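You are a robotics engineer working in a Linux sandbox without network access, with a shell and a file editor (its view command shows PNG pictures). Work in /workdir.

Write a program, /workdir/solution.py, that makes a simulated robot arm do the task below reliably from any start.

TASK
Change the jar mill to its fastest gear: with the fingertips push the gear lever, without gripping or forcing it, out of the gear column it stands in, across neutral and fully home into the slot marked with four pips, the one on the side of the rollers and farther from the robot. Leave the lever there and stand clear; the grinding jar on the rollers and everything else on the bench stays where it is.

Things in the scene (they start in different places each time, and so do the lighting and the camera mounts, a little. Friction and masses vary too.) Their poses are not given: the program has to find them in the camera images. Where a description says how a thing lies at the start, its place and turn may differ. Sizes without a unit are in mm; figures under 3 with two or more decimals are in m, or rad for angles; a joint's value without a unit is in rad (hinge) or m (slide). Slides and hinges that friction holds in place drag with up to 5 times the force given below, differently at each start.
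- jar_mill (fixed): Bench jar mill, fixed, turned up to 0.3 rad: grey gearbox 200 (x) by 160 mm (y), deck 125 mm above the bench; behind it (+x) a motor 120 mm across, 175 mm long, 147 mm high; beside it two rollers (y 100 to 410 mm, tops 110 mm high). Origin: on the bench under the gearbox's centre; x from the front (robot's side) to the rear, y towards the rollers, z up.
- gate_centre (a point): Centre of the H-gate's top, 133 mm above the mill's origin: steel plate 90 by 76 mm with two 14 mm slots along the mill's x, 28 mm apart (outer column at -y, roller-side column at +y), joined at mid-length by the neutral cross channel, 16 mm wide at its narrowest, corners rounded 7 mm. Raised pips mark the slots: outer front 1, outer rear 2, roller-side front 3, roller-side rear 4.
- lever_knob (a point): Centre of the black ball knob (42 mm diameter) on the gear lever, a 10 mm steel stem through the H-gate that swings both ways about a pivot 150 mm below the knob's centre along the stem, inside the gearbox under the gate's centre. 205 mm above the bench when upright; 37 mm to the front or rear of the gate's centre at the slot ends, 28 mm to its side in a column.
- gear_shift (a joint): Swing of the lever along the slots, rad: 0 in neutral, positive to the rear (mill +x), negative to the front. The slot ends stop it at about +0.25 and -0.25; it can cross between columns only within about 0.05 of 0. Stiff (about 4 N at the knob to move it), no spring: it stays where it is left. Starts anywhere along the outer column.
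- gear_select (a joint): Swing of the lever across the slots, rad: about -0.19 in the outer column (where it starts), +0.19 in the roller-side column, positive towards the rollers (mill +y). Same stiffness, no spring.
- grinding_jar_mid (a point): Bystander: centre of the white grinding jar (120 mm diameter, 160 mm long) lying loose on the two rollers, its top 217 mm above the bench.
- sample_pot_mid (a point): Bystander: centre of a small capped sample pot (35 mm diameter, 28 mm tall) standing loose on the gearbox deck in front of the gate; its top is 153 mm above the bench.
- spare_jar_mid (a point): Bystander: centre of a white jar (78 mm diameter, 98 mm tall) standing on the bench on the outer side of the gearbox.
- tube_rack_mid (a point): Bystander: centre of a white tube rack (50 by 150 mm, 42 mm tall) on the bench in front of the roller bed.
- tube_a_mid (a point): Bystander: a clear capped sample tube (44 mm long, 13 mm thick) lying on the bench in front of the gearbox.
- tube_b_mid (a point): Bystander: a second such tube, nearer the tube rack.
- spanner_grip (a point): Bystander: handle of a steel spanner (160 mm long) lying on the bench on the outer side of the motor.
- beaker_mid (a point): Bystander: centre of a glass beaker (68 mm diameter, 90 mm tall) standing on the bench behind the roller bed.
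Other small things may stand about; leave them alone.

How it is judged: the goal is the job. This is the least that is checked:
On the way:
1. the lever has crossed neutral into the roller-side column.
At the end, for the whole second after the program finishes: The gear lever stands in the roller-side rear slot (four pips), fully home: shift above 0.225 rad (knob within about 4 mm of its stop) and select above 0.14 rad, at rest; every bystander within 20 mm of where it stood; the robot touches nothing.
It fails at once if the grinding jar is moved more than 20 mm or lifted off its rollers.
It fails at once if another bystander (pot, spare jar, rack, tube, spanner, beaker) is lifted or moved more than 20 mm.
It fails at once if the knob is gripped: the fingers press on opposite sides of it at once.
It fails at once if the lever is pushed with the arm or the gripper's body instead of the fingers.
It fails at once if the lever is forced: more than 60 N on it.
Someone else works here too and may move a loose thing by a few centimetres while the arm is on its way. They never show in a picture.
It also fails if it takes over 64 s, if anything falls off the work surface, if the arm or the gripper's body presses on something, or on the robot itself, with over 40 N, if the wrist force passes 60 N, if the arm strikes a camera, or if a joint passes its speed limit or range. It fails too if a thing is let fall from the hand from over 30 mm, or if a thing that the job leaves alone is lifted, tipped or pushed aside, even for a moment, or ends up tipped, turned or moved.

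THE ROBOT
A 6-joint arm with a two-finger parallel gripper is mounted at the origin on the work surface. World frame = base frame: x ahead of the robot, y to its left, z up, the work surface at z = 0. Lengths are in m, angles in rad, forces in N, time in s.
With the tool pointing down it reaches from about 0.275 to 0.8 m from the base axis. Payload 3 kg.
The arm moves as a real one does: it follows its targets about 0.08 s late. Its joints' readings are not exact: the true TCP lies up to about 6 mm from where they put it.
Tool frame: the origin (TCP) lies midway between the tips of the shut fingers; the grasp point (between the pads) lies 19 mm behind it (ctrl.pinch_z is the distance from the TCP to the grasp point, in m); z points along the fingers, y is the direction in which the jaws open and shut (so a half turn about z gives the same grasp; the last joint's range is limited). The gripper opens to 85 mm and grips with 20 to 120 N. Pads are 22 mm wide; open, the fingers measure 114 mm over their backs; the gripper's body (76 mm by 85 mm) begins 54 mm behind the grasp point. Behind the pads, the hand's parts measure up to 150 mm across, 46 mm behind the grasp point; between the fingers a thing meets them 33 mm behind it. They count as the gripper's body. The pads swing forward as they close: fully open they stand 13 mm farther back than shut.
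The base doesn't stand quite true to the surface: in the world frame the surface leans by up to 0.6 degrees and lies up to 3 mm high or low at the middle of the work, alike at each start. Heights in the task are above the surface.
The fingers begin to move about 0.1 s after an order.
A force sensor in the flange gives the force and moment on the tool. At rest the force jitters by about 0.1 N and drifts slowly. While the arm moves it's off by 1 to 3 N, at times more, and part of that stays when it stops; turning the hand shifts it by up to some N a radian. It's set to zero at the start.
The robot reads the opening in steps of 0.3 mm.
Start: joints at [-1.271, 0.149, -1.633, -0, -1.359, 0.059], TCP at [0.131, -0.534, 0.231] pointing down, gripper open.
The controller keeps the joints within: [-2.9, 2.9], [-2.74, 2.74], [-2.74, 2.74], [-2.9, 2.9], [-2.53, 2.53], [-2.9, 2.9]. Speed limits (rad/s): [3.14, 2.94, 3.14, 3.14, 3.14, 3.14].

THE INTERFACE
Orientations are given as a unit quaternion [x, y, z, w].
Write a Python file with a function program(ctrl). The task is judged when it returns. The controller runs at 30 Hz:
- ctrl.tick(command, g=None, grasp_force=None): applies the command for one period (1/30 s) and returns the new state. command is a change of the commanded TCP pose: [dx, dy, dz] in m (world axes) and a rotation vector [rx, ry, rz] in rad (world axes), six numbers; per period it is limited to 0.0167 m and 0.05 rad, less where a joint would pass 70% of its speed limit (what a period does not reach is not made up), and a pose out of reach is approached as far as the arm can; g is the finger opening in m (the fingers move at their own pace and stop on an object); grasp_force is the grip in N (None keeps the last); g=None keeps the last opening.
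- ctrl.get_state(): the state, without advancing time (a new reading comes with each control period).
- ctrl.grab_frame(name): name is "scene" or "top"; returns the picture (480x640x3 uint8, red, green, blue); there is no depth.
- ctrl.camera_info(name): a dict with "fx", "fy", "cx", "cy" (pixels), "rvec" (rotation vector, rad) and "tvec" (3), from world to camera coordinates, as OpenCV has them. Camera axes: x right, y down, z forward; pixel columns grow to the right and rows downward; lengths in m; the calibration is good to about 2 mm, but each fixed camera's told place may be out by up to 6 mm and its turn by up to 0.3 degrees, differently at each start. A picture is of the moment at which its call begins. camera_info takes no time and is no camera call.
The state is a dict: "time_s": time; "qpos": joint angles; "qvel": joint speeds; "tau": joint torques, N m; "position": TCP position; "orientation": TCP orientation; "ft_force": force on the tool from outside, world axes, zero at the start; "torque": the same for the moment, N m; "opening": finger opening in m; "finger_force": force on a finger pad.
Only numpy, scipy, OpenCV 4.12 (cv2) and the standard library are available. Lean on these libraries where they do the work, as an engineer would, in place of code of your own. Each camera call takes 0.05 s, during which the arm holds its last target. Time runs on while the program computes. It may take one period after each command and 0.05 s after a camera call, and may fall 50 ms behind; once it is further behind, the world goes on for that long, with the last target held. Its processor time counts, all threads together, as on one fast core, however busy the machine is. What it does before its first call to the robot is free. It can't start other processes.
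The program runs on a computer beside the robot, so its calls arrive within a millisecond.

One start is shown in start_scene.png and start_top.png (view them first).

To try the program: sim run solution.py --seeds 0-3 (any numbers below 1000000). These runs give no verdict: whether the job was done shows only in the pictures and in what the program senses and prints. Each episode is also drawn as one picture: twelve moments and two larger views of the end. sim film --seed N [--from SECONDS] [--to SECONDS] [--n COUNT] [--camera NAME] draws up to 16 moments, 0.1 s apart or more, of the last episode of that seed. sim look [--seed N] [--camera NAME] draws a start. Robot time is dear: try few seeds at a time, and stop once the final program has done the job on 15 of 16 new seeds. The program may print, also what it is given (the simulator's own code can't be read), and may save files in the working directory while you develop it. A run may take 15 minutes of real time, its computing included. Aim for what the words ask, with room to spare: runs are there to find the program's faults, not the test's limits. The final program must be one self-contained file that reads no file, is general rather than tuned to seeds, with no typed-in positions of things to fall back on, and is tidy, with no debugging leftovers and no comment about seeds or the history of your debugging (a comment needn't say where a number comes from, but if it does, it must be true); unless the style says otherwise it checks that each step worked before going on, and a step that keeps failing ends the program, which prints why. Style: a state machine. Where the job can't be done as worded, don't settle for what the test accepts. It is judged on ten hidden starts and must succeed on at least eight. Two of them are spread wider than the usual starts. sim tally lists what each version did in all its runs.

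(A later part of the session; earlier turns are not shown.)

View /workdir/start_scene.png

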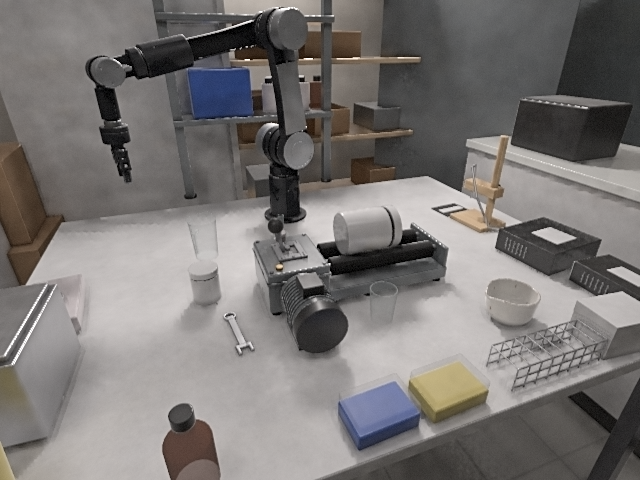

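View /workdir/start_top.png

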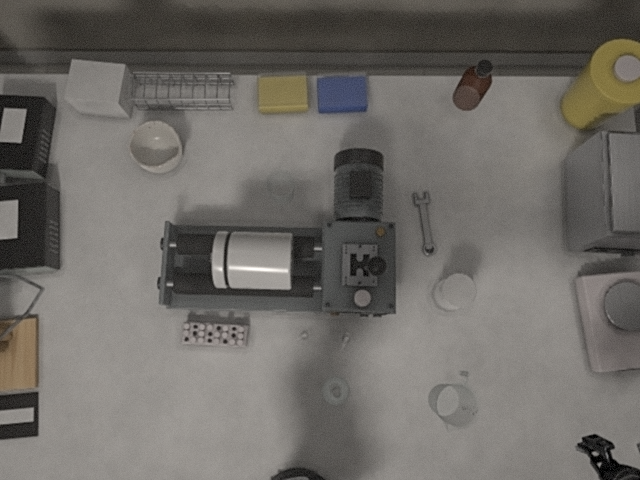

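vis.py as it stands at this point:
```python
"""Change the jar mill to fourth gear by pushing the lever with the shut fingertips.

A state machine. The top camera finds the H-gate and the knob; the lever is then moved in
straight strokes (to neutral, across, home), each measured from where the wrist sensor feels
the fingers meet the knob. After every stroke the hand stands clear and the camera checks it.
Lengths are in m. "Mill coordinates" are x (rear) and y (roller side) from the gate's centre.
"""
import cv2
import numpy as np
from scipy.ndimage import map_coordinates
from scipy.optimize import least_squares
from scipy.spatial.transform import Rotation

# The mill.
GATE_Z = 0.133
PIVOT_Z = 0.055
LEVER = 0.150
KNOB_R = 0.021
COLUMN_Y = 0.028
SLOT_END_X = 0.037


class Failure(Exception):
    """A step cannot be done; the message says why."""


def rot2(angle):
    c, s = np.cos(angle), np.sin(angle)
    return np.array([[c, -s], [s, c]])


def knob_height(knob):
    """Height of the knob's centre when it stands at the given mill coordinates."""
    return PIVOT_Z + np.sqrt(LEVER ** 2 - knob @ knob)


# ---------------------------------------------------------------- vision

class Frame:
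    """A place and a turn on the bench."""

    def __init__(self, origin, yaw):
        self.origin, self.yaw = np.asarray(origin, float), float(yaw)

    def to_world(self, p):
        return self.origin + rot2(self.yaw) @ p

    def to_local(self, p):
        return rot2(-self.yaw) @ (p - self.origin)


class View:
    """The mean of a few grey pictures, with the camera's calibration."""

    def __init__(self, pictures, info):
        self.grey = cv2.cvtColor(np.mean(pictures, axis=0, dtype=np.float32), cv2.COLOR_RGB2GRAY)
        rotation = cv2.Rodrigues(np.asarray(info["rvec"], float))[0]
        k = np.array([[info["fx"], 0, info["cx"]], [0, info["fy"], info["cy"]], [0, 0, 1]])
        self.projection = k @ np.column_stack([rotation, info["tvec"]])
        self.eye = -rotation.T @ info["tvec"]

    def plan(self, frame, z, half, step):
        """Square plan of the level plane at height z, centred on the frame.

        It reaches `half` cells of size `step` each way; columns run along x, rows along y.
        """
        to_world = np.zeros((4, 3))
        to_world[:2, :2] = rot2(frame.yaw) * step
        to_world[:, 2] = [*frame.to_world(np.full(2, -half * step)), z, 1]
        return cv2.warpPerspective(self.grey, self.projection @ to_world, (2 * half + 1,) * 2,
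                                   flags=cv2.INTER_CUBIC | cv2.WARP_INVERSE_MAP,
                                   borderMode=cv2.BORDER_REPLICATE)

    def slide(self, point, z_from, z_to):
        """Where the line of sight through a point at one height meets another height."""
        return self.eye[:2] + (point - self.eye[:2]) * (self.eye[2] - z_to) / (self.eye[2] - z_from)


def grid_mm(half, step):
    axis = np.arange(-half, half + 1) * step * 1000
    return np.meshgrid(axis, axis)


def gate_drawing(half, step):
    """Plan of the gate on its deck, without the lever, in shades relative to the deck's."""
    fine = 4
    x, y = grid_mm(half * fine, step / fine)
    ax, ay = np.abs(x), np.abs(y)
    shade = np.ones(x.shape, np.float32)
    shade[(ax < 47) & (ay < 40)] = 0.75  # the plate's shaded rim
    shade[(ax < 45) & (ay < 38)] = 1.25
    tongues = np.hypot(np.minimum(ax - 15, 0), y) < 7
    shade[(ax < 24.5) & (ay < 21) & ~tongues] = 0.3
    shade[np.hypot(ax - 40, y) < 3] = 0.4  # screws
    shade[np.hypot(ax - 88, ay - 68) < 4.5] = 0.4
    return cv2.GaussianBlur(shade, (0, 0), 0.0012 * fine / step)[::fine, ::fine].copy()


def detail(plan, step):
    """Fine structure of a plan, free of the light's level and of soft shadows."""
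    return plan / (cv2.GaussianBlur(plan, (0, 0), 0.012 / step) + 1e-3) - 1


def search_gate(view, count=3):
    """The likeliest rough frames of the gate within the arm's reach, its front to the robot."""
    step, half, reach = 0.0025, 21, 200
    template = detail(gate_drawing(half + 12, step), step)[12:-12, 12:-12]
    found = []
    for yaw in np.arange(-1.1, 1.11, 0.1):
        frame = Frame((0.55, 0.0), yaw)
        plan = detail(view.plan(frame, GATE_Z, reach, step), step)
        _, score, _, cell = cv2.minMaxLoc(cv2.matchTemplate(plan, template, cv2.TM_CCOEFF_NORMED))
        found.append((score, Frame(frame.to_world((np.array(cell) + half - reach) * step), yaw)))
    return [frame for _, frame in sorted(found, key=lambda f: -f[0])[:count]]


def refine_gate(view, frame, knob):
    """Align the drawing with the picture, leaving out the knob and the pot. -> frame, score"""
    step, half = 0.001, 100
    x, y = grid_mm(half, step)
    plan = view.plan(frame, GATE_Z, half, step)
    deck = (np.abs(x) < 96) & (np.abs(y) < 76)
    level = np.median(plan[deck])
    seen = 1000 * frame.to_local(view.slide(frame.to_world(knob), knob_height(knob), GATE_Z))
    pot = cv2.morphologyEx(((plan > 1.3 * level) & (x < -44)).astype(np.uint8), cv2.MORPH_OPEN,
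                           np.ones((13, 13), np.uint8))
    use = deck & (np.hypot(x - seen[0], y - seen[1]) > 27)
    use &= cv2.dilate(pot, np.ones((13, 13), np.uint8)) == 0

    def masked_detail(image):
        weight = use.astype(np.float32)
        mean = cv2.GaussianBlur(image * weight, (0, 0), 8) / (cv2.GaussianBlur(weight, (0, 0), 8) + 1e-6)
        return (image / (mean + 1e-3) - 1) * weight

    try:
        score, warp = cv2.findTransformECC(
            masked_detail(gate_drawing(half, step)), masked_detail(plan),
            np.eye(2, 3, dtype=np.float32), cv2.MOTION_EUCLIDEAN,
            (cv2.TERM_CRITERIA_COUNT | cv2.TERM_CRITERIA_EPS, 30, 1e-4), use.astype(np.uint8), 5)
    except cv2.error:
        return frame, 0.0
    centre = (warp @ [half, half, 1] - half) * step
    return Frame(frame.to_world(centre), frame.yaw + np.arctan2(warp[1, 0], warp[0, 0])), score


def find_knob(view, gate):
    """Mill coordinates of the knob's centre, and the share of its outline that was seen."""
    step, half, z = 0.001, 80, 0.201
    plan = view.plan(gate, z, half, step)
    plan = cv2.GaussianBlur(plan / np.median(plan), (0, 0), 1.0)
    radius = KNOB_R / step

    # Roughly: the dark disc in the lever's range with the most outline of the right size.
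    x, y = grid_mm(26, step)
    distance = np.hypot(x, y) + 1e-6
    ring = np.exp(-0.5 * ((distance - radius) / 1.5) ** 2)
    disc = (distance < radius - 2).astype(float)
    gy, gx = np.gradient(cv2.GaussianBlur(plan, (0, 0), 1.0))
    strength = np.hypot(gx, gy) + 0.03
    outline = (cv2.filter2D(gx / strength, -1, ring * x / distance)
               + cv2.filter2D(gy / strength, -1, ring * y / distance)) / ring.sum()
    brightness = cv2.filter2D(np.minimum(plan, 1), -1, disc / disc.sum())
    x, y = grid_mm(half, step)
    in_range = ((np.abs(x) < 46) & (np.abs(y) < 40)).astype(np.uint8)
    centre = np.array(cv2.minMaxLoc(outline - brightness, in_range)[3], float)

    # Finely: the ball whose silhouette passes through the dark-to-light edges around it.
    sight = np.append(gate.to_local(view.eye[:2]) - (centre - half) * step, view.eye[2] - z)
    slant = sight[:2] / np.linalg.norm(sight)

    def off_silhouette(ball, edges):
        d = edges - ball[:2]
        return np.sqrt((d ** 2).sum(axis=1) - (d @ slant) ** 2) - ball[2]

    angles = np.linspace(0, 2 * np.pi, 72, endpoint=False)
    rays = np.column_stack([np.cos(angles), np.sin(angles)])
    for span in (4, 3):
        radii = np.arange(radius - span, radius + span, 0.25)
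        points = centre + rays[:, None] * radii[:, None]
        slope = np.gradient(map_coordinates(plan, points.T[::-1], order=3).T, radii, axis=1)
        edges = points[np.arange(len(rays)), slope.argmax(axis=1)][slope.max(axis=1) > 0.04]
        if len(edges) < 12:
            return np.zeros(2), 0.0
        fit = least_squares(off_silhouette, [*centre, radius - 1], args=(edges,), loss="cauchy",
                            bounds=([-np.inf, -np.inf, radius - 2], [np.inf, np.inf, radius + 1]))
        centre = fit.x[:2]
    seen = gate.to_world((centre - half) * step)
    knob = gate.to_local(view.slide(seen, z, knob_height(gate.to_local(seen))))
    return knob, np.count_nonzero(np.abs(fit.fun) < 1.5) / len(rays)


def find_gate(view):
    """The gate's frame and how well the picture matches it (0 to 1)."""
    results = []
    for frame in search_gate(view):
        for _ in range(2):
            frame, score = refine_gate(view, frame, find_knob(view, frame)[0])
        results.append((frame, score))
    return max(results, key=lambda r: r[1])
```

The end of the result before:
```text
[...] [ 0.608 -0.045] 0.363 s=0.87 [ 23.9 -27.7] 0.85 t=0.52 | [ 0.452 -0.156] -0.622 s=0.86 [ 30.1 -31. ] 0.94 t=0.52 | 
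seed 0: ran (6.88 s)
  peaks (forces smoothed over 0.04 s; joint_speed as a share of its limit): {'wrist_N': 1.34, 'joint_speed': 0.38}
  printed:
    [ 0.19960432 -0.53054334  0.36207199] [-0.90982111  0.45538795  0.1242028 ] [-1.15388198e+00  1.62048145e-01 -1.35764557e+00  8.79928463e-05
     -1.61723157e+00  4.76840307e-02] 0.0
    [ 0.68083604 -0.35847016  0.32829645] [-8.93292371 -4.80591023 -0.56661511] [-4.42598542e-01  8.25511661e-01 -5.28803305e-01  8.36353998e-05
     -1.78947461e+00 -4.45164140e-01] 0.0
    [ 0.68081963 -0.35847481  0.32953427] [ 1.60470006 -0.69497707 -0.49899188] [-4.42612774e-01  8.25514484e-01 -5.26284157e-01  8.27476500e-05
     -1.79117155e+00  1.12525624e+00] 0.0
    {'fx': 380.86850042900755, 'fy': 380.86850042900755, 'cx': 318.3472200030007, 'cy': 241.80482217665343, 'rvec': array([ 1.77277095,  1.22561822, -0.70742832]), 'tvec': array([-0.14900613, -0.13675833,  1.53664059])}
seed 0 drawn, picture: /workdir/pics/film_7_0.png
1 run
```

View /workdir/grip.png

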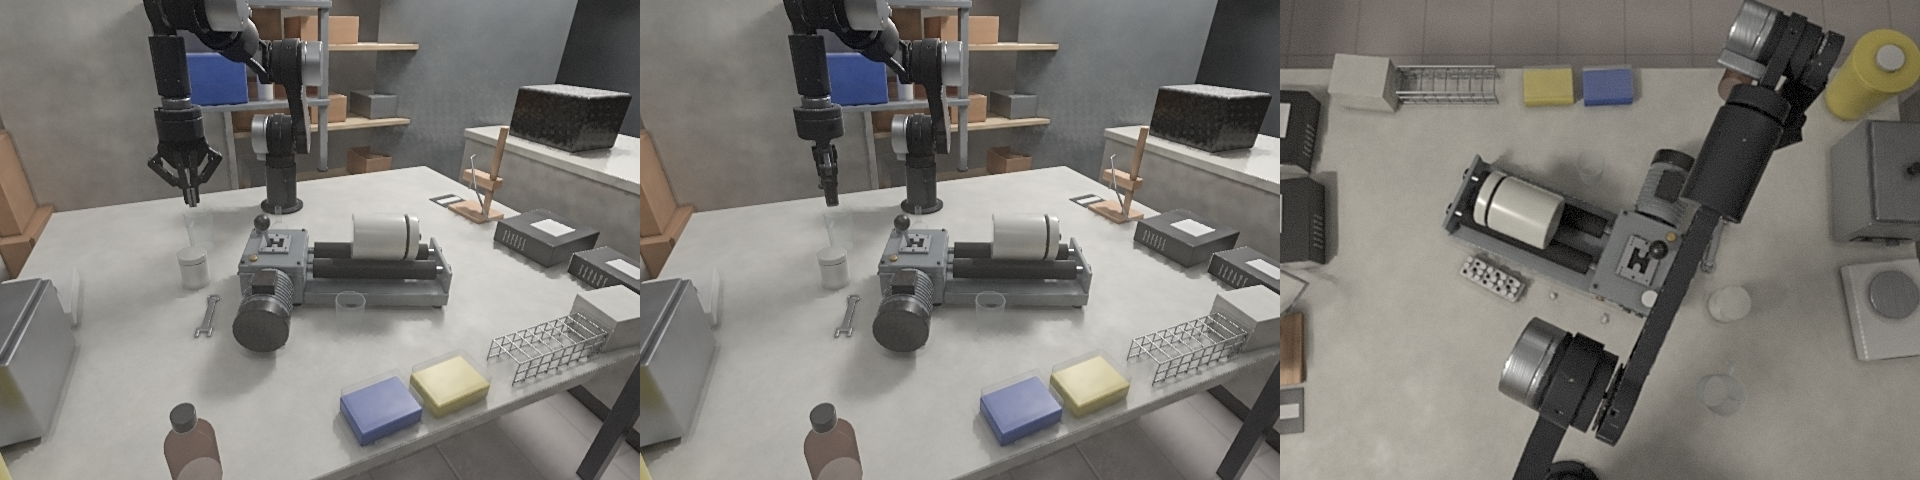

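```bash
cd /workdir; python3 -c "
import cv2,numpy as np
a=cv2.imread('grip.png');z=np.hstack([a[120:220,140:240],a[120:220,780:880]]);z=(255*(z/255.)**.55).astype('u1')
cv2.imwrite('z.png',cv2.resize(z,None,fx=9,fy=9,interpolation=cv2.INTER_CUBIC))"
```

View /workdir/z.png

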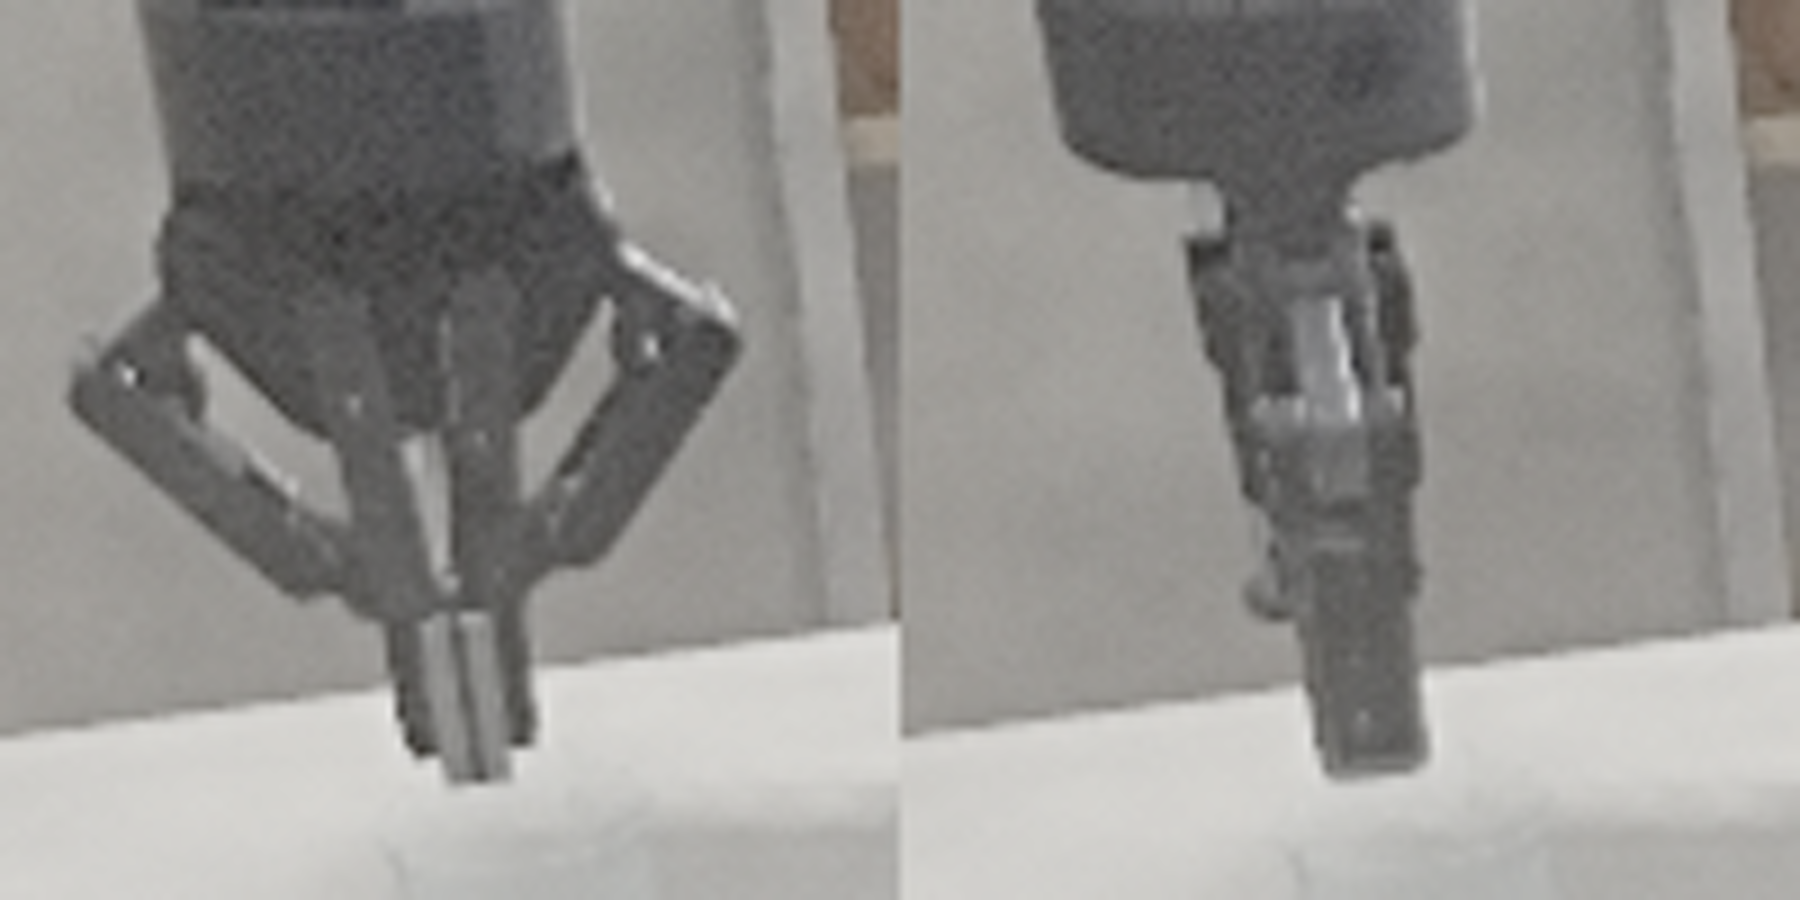

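```bash
cd /workdir; cat > mot.py <<'E'


# ---------------------------------------------------------------- motion

class Arm:
    """Moves of the hand, which is kept shut and pointing down."""

    def __init__(self, ctrl):
        self.ctrl = ctrl
        self.state = ctrl.get_state()
        self.zero = np.zeros(3)

    @property
    def position(self):
        return np.array(self.state["position"])

    @property
    def force(self):
        return np.array(self.state["ft_force"]) - self.zero

    def step(self, move=(0, 0, 0), turn=(0, 0, 0)):
        self.state = self.ctrl.tick([*move, *turn], g=0.0, grasp_force=60)

    def wait(self, seconds):
        for _ in range(round(seconds / PERIOD)):
            self.step()

    def tare(self):
        readings = []
        for _ in range(5):
            self.step()
            readings.append(self.state["ft_force"])
        self.zero = np.mean(readings, axis=0)

    def move(self, target, yaw=None, speed=0.35, max_force=np.inf):
        """Move straight and smoothly, to the given turn if any. False if a force stopped it."""
        shift, turn = np.asarray(target) - self.position, np.zeros(3)
        if yaw is not None:
            # A half turn gives the same face: take the one that keeps the last joint central.
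            bearing = np.arctan2(target[1], target[0])
            yaw = bearing + (yaw - bearing + np.pi / 2) % np.pi - np.pi / 2
            goal = Rotation.from_euler("xz", [np.pi, yaw])
            turn = (goal * Rotation.from_quat(self.state["orientation"]).inv()).as_rotvec()
        duration = max(0.4, np.pi / 2 * max(np.linalg.norm(shift) / speed, np.linalg.norm(turn) / 1.4))
        progress = (1 - np.cos(np.linspace(0, np.pi, int(duration / PERIOD) + 2))) / 2
        for share in np.diff(progress):
            self.step(shift * share, turn * share)
            if np.linalg.norm(self.force) > max_force:
                return False
        self.wait(0.15)
        return True

    def rise(self):
        self.move([*self.position[:2], TRAVEL_Z], speed=0.25)


class Stroke:
    """A straight push of the knob along an axis of the mill, to `goal` on that axis.

    With `to_stop`, the push goes on at the goal until the lever is felt to meet the gate.
    """

    def __init__(self, name, axis, goal, knob, to_stop=False):
        self.name, self.axis, self.knob, self.to_stop = name, axis, knob, to_stop
        self.sign = 1.0 if to_stop else np.sign(goal - knob[axis])
        self.direction = self.sign * np.eye(2)[axis]
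        self.length = self.sign * (goal - knob[axis])

    def tip_height(self, travel):
        """Height of the fingertips at which the ball rolls on them instead of rubbing."""
        knob = self.knob + travel * self.direction
        return knob_height(knob) - TIP_DEPTH + KNOB_R * (travel - self.length / 2) / LEVER


# ---------------------------------------------------------------- the job

class GearChange:
    """The state machine: each state is a method that returns the next state, or None when done."""

    def __init__(self, ctrl):
        self.ctrl = ctrl
        self.arm = Arm(ctrl)
        self.gate = None
        self.knob = None
        self.stroke = None
        self.contact = None  # where the hand was when it met the knob
        self.offset = np.zeros(2)  # arm's readings less the camera's, mill axes, found by touch
        self.felt_home = False
        self.tries = Counter()

    def run(self):
        state = self.locate_gate
        while state is not None:
            state = state()

    def attempt(self, name, limit=3):
        self.tries[name] += 1
        if self.tries[name] > limit:
            raise Failure(f"could not {name} in {limit} tries")

    def view(self):
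        return View([self.ctrl.grab_frame("top") for _ in range(4)], self.ctrl.camera_info("top"))

    def heading(self):
        """The stroke's direction in the world."""
        return np.append(rot2(self.gate.yaw) @ self.stroke.direction, 0.0)

    def locate_gate(self):
        self.attempt("find the gate")
        self.gate, score = find_gate(self.view())
        if score < MIN_GATE_SCORE:
            return self.locate_gate
        print(f"gate at {self.gate.origin.round(3)}, turned {self.gate.yaw:.2f} rad, match {score:.2f}")
        self.arm.rise()
        return self.locate_knob

    def locate_knob(self):
        self.attempt("see the knob")
        self.knob, outline = find_knob(self.view(), self.gate)
        if outline < MIN_OUTLINE:
            self.swing_aside(2 * ASIDE)
            return self.locate_knob
        self.tries["see the knob"] = 0
        print(f"knob at {(1000 * self.knob).round(1)} mm, outline {outline:.2f}")
        return self.choose_stroke

    def choose_stroke(self):
        x, y = self.knob
        if y > IN_COLUMN_Y and x > (HOME_X if self.felt_home else SLOT_END_X + 0.004):
            print("the lever is home in fourth gear")
            return None
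        if y > IN_COLUMN_Y:
            self.stroke = Stroke("push the lever home", 0, SLOT_END_X, self.knob, to_stop=True)
        elif abs(x) < NEUTRAL_X:
            self.stroke = Stroke("push the lever across", 1, COLUMN_Y + 0.001, self.knob)
        else:
            self.stroke = Stroke("push the lever to neutral", 0, 0.0, self.knob)
        self.attempt(self.stroke.name)
        if self.ctrl.get_state()["time_s"] > LAST_STROKE_S:
            raise Failure(f"no time left to {self.stroke.name}")
        return self.approach

    def approach(self):
        """Lower the fingers beside the knob, the flat of their side towards it."""
        arm, stroke, heading = self.arm, self.stroke, self.heading()
        start = self.gate.to_world(self.knob + self.offset - (KNOB_R + FACE + GAP) * stroke.direction)
        arm.move([*start, TRAVEL_Z], np.arctan2(heading[1], heading[0]))
        if np.linalg.norm(arm.position[:2] - start) > 0.012:
            raise Failure("the arm cannot reach the far side of the knob")
        arm.tare()
        if not arm.move([*start, stroke.tip_height(0.0)], speed=0.12, max_force=BUMP_N):
            print("the fingers met something on the way down")
            self.offset -= GAP / 2 * stroke.direction
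            return self.stand_clear
        return self.touch

    def touch(self):
        """Creep forward until the knob is felt, and learn from that how far off the camera is."""
        arm, stroke, heading = self.arm, self.stroke, self.heading()
        arm.tare()
        for _ in range(int(2 * GAP / (CREEP_SPEED * PERIOD))):
            arm.step(heading * CREEP_SPEED * PERIOD)
            if -arm.force @ heading > TOUCH_N:
                self.contact = arm.position
                felt = self.gate.to_local(self.contact[:2]) + (KNOB_R + FACE) * stroke.direction
                self.offset[stroke.axis] = (felt - self.knob)[stroke.axis]
                return self.push
        print("the knob was not felt")
        return self.back_off

    def push(self):
        """Push the knob along; ease off and stop at the goal, or where the gate resists."""
        arm, stroke, heading = self.arm, self.stroke, self.heading()
        end = stroke.length + (OVERTRAVEL if stroke.to_stop else 0.0)
        commanded, drag, stopped = 0.0, [], False
        while commanded < end + 0.010:
            travel = (arm.position - self.contact) @ heading
            load = -arm.force @ heading
            stopped = len(drag) >= 8 and load > np.median(drag) + STOP_N
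            if travel >= end or stopped or np.linalg.norm(arm.force) > MAX_PUSH_N:
                break
            if travel > 0.003:
                drag.append(load)
            speed = np.clip(2.5 * (stroke.length - travel), SLOW_SPEED, PUSH_SPEED)
            advance = speed * PERIOD
            climb = stroke.tip_height(commanded + advance) - stroke.tip_height(commanded)
            arm.step(heading * advance + [0, 0, climb])
            commanded += advance
        self.felt_home = stroke.to_stop and stopped
        print(f"{stroke.name}: {1000 * travel:.1f} of {1000 * stroke.length:.1f} mm, "
              f"ending at {load:.1f} N" + (", against the gate" if stopped else ""))
        return self.back_off

    def back_off(self):
        self.arm.move(self.arm.position - 0.012 * self.heading(), speed=0.06)
        return self.stand_clear

    def stand_clear(self):
        self.arm.rise()
        self.swing_aside(ASIDE)
        return self.locate_knob

    def swing_aside(self, angle):
        """Take the arm out of the top camera's view of the gate, away from the rollers."""
        bearing = np.arctan2(self.gate.origin[1], self.gate.origin[0]) - angle
        self.arm.move([0.48 * np.cos(bearing), 0.48 * np.sin(bearing), TRAVEL_Z])


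def program(ctrl):
    try:
        GearChange(ctrl).run()
    except Failure as reason:
        print("stopped:", reason)
E
python3 - <<'E'
s=open('vis.py').read()
s=s.replace('import cv2\n','from collections import Counter\n\nimport cv2\n',1)
s=s.replace('''SLOT_END_X = 0.037
''','''SLOT_END_X = 0.037

# What the camera must show.
MIN_GATE_SCORE = 0.6
MIN_OUTLINE = 0.5
NEUTRAL_X = 0.004  # the knob is this near neutral before it is pushed across
IN_COLUMN_Y = 0.023
HOME_X = 0.0345

# The hand.
PERIOD = 1 / 30
TRAVEL_Z = 0.275  # the fingertips pass over the knob and the jar
ASIDE = 0.5  # rad about the base, from the gate to where the hand stands clear
FACE = 0.011  # from the TCP to the side of the pads
TIP_DEPTH = 0.012  # of the fingertips below the knob's centre
GAP = 0.020  # between fingers and knob on the way down
OVERTRAVEL = 0.008  # how far past its expected place the stop is sought
CREEP_SPEED, PUSH_SPEED, SLOW_SPEED = 0.015, 0.025, 0.006  # m/s
TOUCH_N = 2.0
STOP_N = 6.0  # rise above the lever's drag that marks the gate
BUMP_N = 12.0
MAX_PUSH_N = 38.0
LAST_STROKE_S = 53.0
''')
open('solution.py','w').write(s+open('mot.py').read())
E
cat > mk.sh <<'E'
cat solution.py - > dev.py <<'X'

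_program=program
def program(ctrl):
    import pickle,sys,time
    L=[];F=[]
    class C:
        def __getattr__(s,n): return getattr(ctrl,n)
        def tick(s,c,**k):
            st=ctrl.tick(c,**k);f=sys._getframe()
            while f.f_back.f_code.co_name!='run':f=f.f_back
            L.append((f.f_code.co_name,np.array(c),st));return st
        def grab_frame(s,n):
            a=ctrl.grab_frame(n);F.append(a);return a
    j=GearChange(C())
    try:j.run()
    except Failure as e:print('stopped',e)
    print('offset',(j.offset*1000).round(1))
    pickle.dump(dict(L=L,F=F,info=ctrl.camera_info('top'),gate=(j.gate.origin,j.gate.yaw)),open('data/r_%.3f_%.3f.pkl'%tuple(j.gate.origin),'wb'))
X
E
sh mk.sh; time sim run dev.py --seeds 0-1; python3 -c "import matplotlib"
```

```text
seed 0: ran (32.94 s, 0.51 s of it while the program computed)
  peaks (forces smoothed over 0.04 s; joint_speed as a share of its limit): {'wrist_N': 17.12, 'joint_speed': 0.53}
  printed:
    gate at [ 0.522 -0.162], turned -0.40 rad, match 0.92
    knob at [ 22.3 -27.3] mm, outline 0.96
    push the lever to neutral: 22.3 of 22.3 mm, ending at 6.9 N
    knob at [  2.4 -27.6] mm, outline 0.89
    push the lever across: 56.8 of 56.6 mm, ending at 8.2 N
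    knob at [ 2.4 26.7] mm, outline 0.89
    push the lever home: 35.0 of 34.6 mm, ending at 13.8 N, against the gate
    knob at [34.8 26. ] mm, outline 0.96
    the lever is home in fourth gear
    offset [-3.3 -3.4]
seed 1: ran (32.93 s, 0.53 s of it while the program computed)
  peaks (forces smoothed over 0.04 s; joint_speed as a share of its limit): {'wrist_N': 16.45, 'joint_speed': 0.53}
  printed:
    gate at [ 0.624 -0.037], turned 0.11 rad, match 0.89
    knob at [-12.9 -29.3] mm, outline 0.86
    push the lever to neutral: 13.0 of 12.9 mm, ending at 7.6 N
    knob at [ -2.2 -29.2] mm, outline 0.88
    push the lever across: 58.2 of 58.2 mm, ending at 10.0 N
    knob at [-1.9 26.8] mm, outline 0.96
    push the lever home: 39.1 of 38.9 mm, ending at 13.5 N, against the gate
    knob at [34.7 25.9] mm, outline 1.00
    the lever is home in fourth gear
    offset [ 3.4 -9.6]
seed 0 drawn, picture: /workdir/pics/film_9_0.png
seed 1 drawn, picture: /workdir/pics/film_9_1.png
2 run

real	0m41.853s
user	0m0.026s
sys	0m0.013s
Traceback (most recent call last):
  File "<string>", line 1, in <module>
    import matplotlib
ModuleNotFoundError: No module named 'matplotlib'
```

```bash
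cd /workdir; cat > pl.py <<'E'
import pickle,glob,cv2,numpy as np,sys,os
fs=sorted(glob.glob('data/r_*.pkl'),key=os.path.getmtime)[-int(sys.argv[1]):]
rows=[]
for f in fs:
    d=pickle.load(open(f,'rb'));L=d['L'];segs=[];prev=None
    for n,c,s in L:
        if n=='touch' and prev!='touch':segs.append([])
        if n in('touch','push','back_off'):segs[-1].append((n,c,s))
        prev=n
    row=np.full((330,1920,3),255,'u1')
    for k,sg in enumerate(segs[:3]):
        h=sg[6][1][:3]/np.linalg.norm(sg[6][1][:3]);B=np.array([h,np.cross([0,0,1],h),[0,0,1]])
        F=np.array([s['ft_force'] for _,_,s in sg]);F=-(F-F[:5].mean(0))@B.T
        P=np.array([s['position'] for _,_,s in sg]);P=(P-P[0])@B.T*1000;Cm=np.cumsum([c[:3] for _,c,_ in sg],0)@B.T*1000
        for v in range(-10,31,5):cv2.line(row,(k*640,240-v*8),(k*640+630,240-v*8),(200,)*3 if v else (90,)*3)
        t=k*640+np.arange(len(F))*3.3
        for y,col in((F[:,0],(0,0,255)),(F[:,1],(0,160,0)),(F[:,2],(255,0,0)),(P[:,0]/3,(0,0,0)),((Cm-P)[:,0],(200,0,200))):
            cv2.polylines(row,[np.c_[t,240-y*8].astype('i4')],False,col,1,16)
        i=[n for n,_,_ in sg].index('push') if any(n=='push' for n,_,_ in sg) else 0;cv2.line(row,(int(t[i]),0),(int(t[i]),330),(0,200,200))
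        if len(sys.argv)>2 and k==2: print(np.c_[Cm[:,0],P[:,0],F][-45:].round(1))
    cv2.putText(row,f,(5,15),0,.5,(0,0,0));rows.append(row)
cv2.imwrite('z.png',np.vstack(rows))
E
python3 pl.py 2 v
```

View /workdir/z.png

View /workdir/pics/film_9_0.png

```text
[[ 54.1  51.9   6.8  -0.5  -3.3]
 [ 54.6  52.6   6.7  -0.2  -3.9]
 [ 55.1  53.3   6.5  -0.3  -3.7]
 [ 55.5  53.8   6.9  -0.4  -3.6]
 [ 55.9  54.3   6.9  -0.6  -3.8]
 [ 56.2  54.8   6.8  -0.5  -3.5]
 [ 56.5  55.1   6.4  -0.6  -3.8]
 [ 56.8  55.5   6.8  -0.7  -3.4]
 [ 57.   55.8   6.4  -0.4  -3.3]
 [ 57.2  56.1   6.3  -0.7  -3.5]
 [ 57.4  56.3   6.5  -0.7  -3.4]
 [ 57.6  56.5   6.6  -0.3  -3.7]
 [ 57.8  56.7   6.2  -0.4  -3.7]
 [ 58.   56.9   6.3  -0.3  -3.6]
 [ 58.2  57.1   6.1  -0.4  -3.7]
 [ 58.4  57.3   6.1  -0.3  -3.5]
 [ 58.6  57.5   6.3  -0.5  -3.4]
 [ 58.8  57.7   6.6  -0.6  -3.5]
 [ 59.   57.8   7.   -0.3  -3.7]
 [ 59.2  57.9   7.8  -0.3  -4.4]
 [ 59.4  58.    8.1  -0.4  -4.7]
 [ 59.6  58.1   8.7   0.   -4.9]
 [ 59.8  58.2   9.5  -0.1  -5.4]
 [ 60.   58.2  10.1  -0.3  -5.8]
 [ 60.2  58.3  11.4  -0.2  -6.2]
 [ 60.4  58.4  11.6  -0.4  -7.1]
 [ 60.6  58.4  12.4  -0.5  -7.6]
 [ 60.8  58.5  13.5  -0.4  -8.1]
 [ 60.6  58.5  14.1  -0.2  -8.3]
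 [ 60.1  58.6  13.8  -0.4  -9.1]
 [ 59.3  58.6  13.9  -0.7  -8.8]
 [ 58.2  58.6  14.   -0.5  -8.6]
 [ 56.9  58.6  13.7  -0.4  -8.6]
 [ 55.5  58.5  11.6  -0.5 -10.5]
 [ 54.1  57.9   3.    0.1  -4.6]
 [ 52.7  56.7   2.4   0.3  -2.7]
 [ 51.4  55.5   0.3   0.1   0.2]
 [ 50.3  54.4  -0.4   0.2   0.3]
 [ 49.5  53.2  -0.5   0.    0.5]
 [ 49.   51.9  -0.2   0.2   0.5]
 [ 48.8  50.6  -0.1   0.4   0.6]
 [ 48.8  49.7  -0.4  -0.1  -0. ]
 [ 48.8  49.3  -0.3   0.2  -0.1]
 [ 48.8  49.1  -0.5  -0.2   0.5]
 [ 48.8  49.2  -0.3  -0.1   0.8]]
[[51.5 49.7  6.9 -0.8 -3.8]
 [52.  50.4  6.3 -0.9 -3.7]
 [52.4 51.   6.8 -0.6 -3.7]
 [52.8 51.5  7.1 -0.7 -3.5]
 [53.1 51.9  6.7 -0.7 -3.7]
 [53.4 52.3  6.4 -0.9 -4.2]
 [53.7 52.7  6.6 -1.  -4.4]
 [53.9 53.   6.5 -0.9 -3.6]
 [54.1 53.3  6.5 -1.4 -3.5]
 [54.3 53.5  6.5 -1.  -3.7]
 [54.5 53.7  6.6 -1.4 -3.5]
 [54.7 53.9  6.6 -0.8 -3.4]
 [54.9 54.1  6.6 -0.8 -3.5]
 [55.1 54.3  6.6 -0.8 -3.6]
 [55.3 54.5  6.6 -1.2 -3.8]
 [55.5 54.7  6.  -1.  -3.9]
 [55.7 54.9  6.3 -0.9 -3.8]
 [55.9 55.1  6.8 -0.9 -3.9]
 [56.1 55.2  7.3 -0.7 -4.4]
 [56.3 55.3  7.8 -1.  -4.8]
 [56.5 55.4  8.  -1.1 -5. ]
 [56.7 55.5  8.4 -1.5 -5.8]
 [56.9 55.6  9.8 -1.3 -5.9]
 [57.1 55.7 10.6 -1.4 -6.7]
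 [57.3 55.7 11.1 -1.7 -7.4]
 [57.5 55.8 12.  -1.8 -7.5]
 [57.7 55.9 13.  -1.7 -8.4]
 [57.9 55.9 13.8 -2.1 -8.8]
 [57.8 56.  14.3 -2.2 -9.7]
 [57.3 56.  14.4 -2.4 -9.8]
 [56.4 56.  14.2 -2.1 -9.6]
 [55.4 56.  14.4 -2.2 -9.8]
 [54.1 56.  14.1 -2.2 -9.9]
 [52.7 56.  13.4 -2.6 -9.9]
 [51.2 55.7  6.7 -2.6 -7.2]
 [49.8 54.7  3.2 -1.3 -2.9]
 [48.5 53.4  0.2 -0.7 -0.5]
 [47.5 52.  -0.1  0.  -0.1]
 [46.6 50.7 -0.8  0.1  0.1]
 [46.1 49.5 -0.5  0.1  0.5]
 [45.9 48.3 -0.2  0.3  0.5]
 [45.9 47.4 -0.1  0.3  0.6]
 [45.9 46.9 -0.1 -0.1  0.5]
 [45.9 46.7  0.1 -0.1  0.1]
 [45.9 46.7 -0.1 -0.4  0. ]]
```

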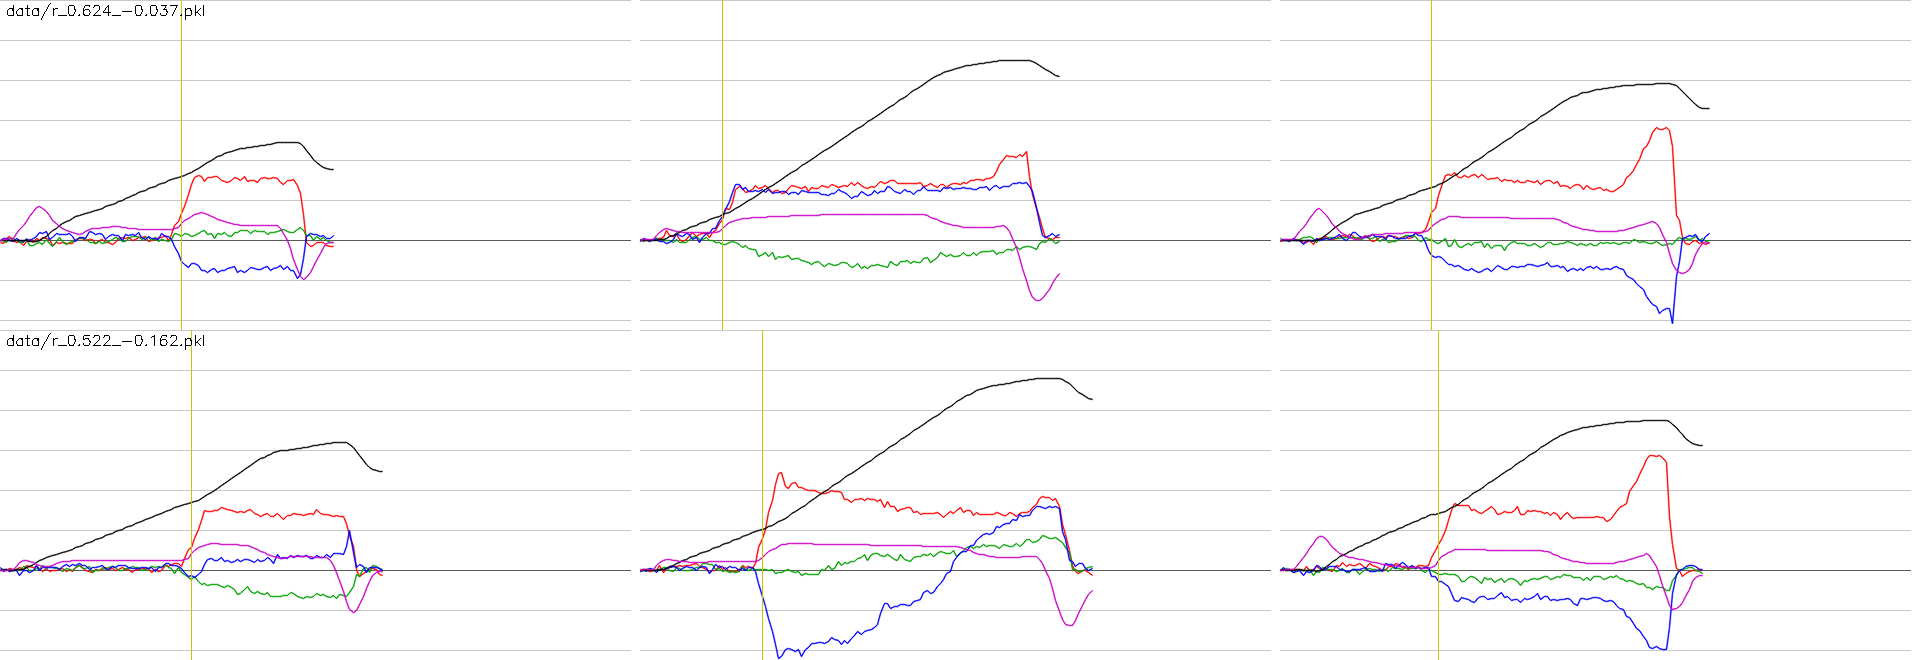

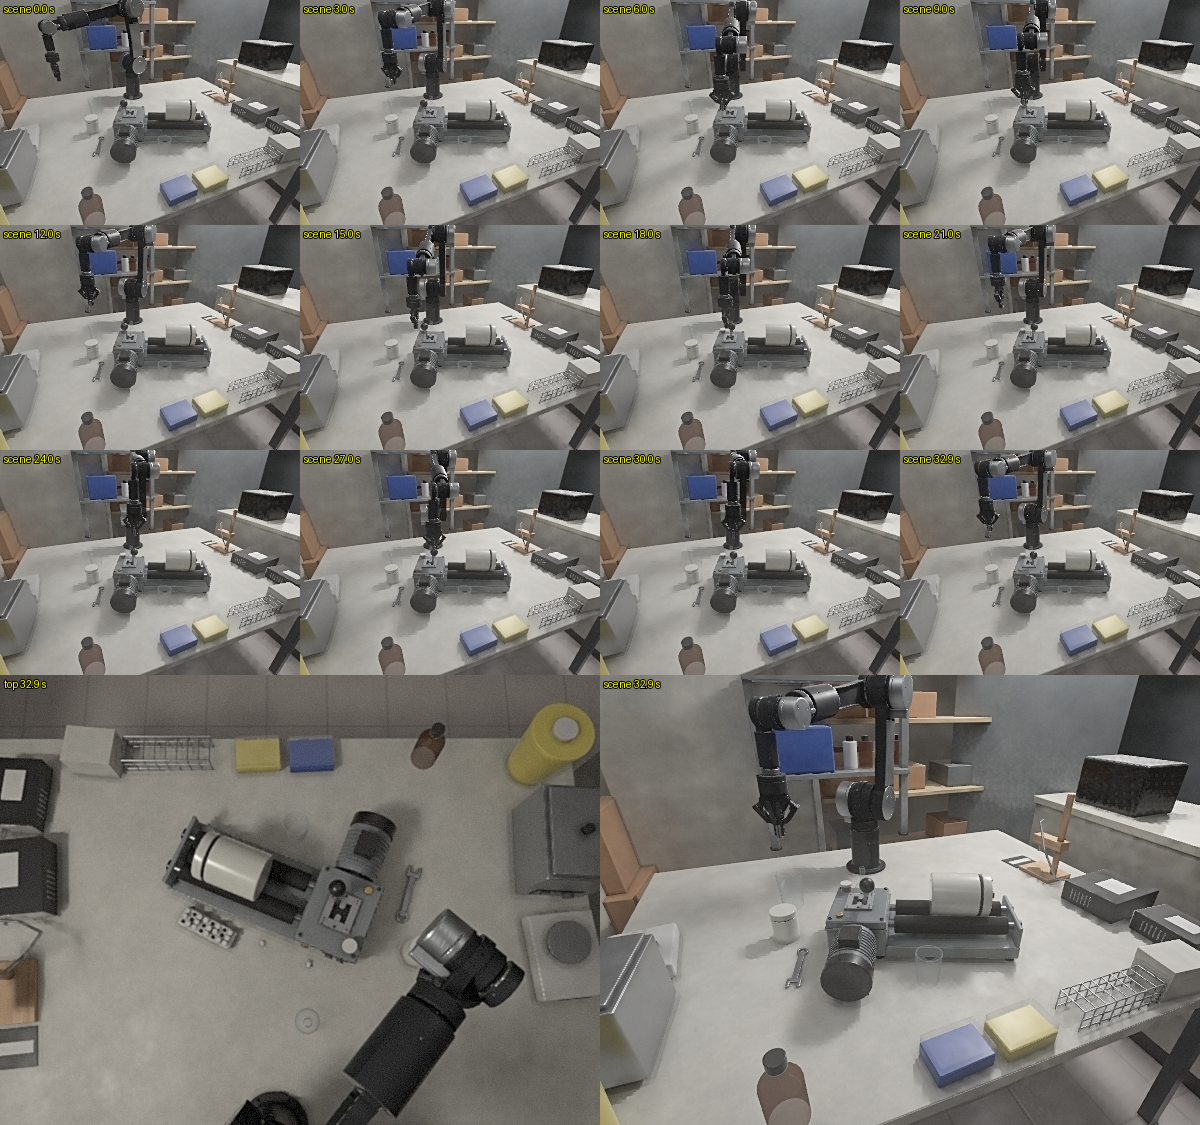

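```bash
cd /workdir; cat > ct.py <<'E'
import pickle,glob,numpy as np,sys,os
np.set_printoptions(suppress=True,linewidth=150)
fs=sorted(glob.glob('data/r_*.pkl'),key=os.path.getmtime)[-int(sys.argv[1]):]
for f in fs:
    d=pickle.load(open(f,'rb'));L=d['L'];segs=[];prev=None
    for n,c,s in L:
        if n=='touch' and prev!='touch':segs.append([])
        if n in('touch','push','back_off'):segs[-1].append((n,c,s))
        prev=n
    for sg in segs:
        h=sg[6][1][:3]/np.linalg.norm(sg[6][1][:3]);B=np.array([h,np.cross([0,0,1],h),[0,0,1]])
        g=lambda k:np.array([s[k] for _,_,s in sg])
        F=g('ft_force');F=(F-F[:5].mean(0))@B.T;M=g('torque');M=(M-M[:5].mean(0))@B.T
        P=g('position');z=P[:,2]*1000;P=(P-P[0])@B.T*1000;Cm=np.cumsum([c[:3] for _,c,_ in sg],0)@B.T*1000
        rz=(M[:,1]+.011*F[:,2])/F[:,0]*1000; ry=(.011*F[:,1]-M[:,2])/F[:,0]*1000
        I=[i for i,(n,_,_) in enumerate(sg) if n=='push'][3::9]
        print(f,'\n',np.c_[P[:,0],z,Cm[:,2]-P[:,2],F,rz,ry,g('opening')*1000,g('finger_force')][I].round(1))
E
python3 ct.py 2; sim film --seed 0 --from 25 --to 29.5 --n 4 --camera scene
```

```text
data/r_0.624_-0.037.pkl 
 [[  25.4  189.4    0.1   -6.9   -0.4    2.9 -177.8   -9.9    0.     3.2]
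 [  31.9  190.6    0.    -7.4   -0.7    3.8 -192.8   -6.3    0.     3.7]
 [  34.8  191.1   -0.1   -7.4   -0.8    3.4 -186.9   -7.8    0.     3.6]]
data/r_0.624_-0.037.pkl 
 [[  11.   185.     1.7   -4.7    0.2   -5.9 -180.9    2.     0.     2.4]
 [  18.   187.5    1.3   -6.5    1.8   -6.4 -160.8   -0.4    0.     2.9]
 [  25.3  189.3    1.3   -6.8    2.5   -5.9 -159.8   -1.5    0.     3. ]
 [  32.7  190.8    1.2   -6.8    3.1   -5.7 -162.3   -2.8    0.     3. ]
 [  40.1  191.9    1.2   -7.2    3.4   -5.2 -159.2   -0.8    0.     3.1]
 [  47.6  192.6    1.1   -7.3    3.2   -6.1 -162.    -0.     0.     3.2]
 [  55.1  193.     1.    -7.     3.    -6.  -172.3   -2.4    0.     3.3]
 [  62.2  193.     0.9   -7.     1.6   -6.1 -176.3    2.7    0.     3.3]
 [  65.5  192.9    1.    -7.5    1.9   -6.4 -166.5   -0.6    0.     3.3]
 [  67.1  192.8    0.9   -9.4    1.6   -6.4 -168.8    1.1    0.     4.3]]
data/r_0.624_-0.037.pkl 
 [[  21.3  188.2   -0.    -6.7    0.2    2.1 -170.7   -2.6   -0.     3.1]
 [  28.5  189.1   -0.1   -8.1    0.7    3.6 -166.4   -4.    -0.     3.7]
 [  36.1  189.6   -0.2   -7.3    0.7    3.5 -179.5   -0.2   -0.     3.5]
 [  43.6  189.7   -0.3   -7.3    0.7    3.  -171.2   -3.8   -0.     3.4]
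 [  51.1  189.4   -0.4   -6.7    0.5    3.4 -179.4   -2.9   -0.     3.2]
 [  55.8  189.    -0.3   -6.4    0.4    3.3 -177.4   -2.5   -0.     3.1]
 [  57.7  188.8   -0.3   -6.6    0.6    3.5 -182.    -3.    -0.     3.2]
 [  58.4  188.7   -0.4  -12.4    0.5    7.6 -184.6   -2.9   -0.     6.2]]
data/r_0.522_-0.162.pkl 
 [[  26.9  188.4   -0.1   -6.2    1.8    0.2 -175.8    3.8    0.     2.9]
 [  34.2  190.3   -0.2   -7.4    2.1   -1.  -185.7    1.3    0.     3.6]
 [  41.7  191.8   -0.4   -6.7    2.9   -1.  -194.7    0.4    0.     3.4]
 [  45.1  192.4   -0.6   -6.8    2.8   -1.9 -183.4    2.7    0.     3.3]
 [  46.9  192.6   -0.6   -7.     3.2   -1.6 -180.     2.4    0.     3.3]]
data/r_0.522_-0.162.pkl 
 [[  16.8  185.7    1.7   -8.7   -0.1    7.7 -168.6   -0.8    0.     4. ]
 [  23.5  186.5    2.9  -10.3    0.7   10.8 -181.8   -0.3    0.     5.2]
 [  31.2  187.2    3.9  -10.    -0.1    8.4 -167.2   -0.3    0.     4.6]
 [  38.7  187.6    4.9   -9.    -1.6    8.1 -172.1   -2.     0.     4.2]
 [  46.3  188.2    5.3   -7.9   -1.7    4.9 -175.1    0.1    0.     3.8]
 [  53.8  188.9    5.1   -6.9   -1.7    3.7 -185.5    2.1    0.     3.5]
 [  61.3  189.3    4.9   -7.3   -2.     0.2 -168.9   -0.7    0.     3.4]
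 [  67.6  189.4    4.6   -7.    -2.8   -4.1 -176.     0.6    0.     3.3]
 [  70.1  189.4    4.6   -7.2   -3.    -5.9 -169.8   -0.9    0.     3.3]]
data/r_0.522_-0.162.pkl 
 [[  22.7  188.5   -0.1   -6.1    0.5    2.1 -168.8   -4.3   -0.     2.8]
 [  29.8  189.1   -0.1   -7.2    1.3    3.5 -180.3   -1.5   -0.     3.6]
 [  37.4  189.4   -0.2   -7.2    1.2    3.3 -175.8   -2.1   -0.     3.4]
 [  44.9  189.3   -0.3   -7.4    1.2    3.  -167.3   -0.5   -0.     3.3]
 [  51.5  188.8   -0.3   -7.1    0.7    3.5 -162.     1.5   -0.     3.1]
 [  54.1  188.6   -0.3   -6.6    0.8    3.5 -169.5   -2.    -0.     3. ]
 [  55.5  188.4   -0.3   -8.4    1.5    5.8 -196.5   -2.7   -0.     4.4]]
picture: /workdir/pics/part_0_0.png
```

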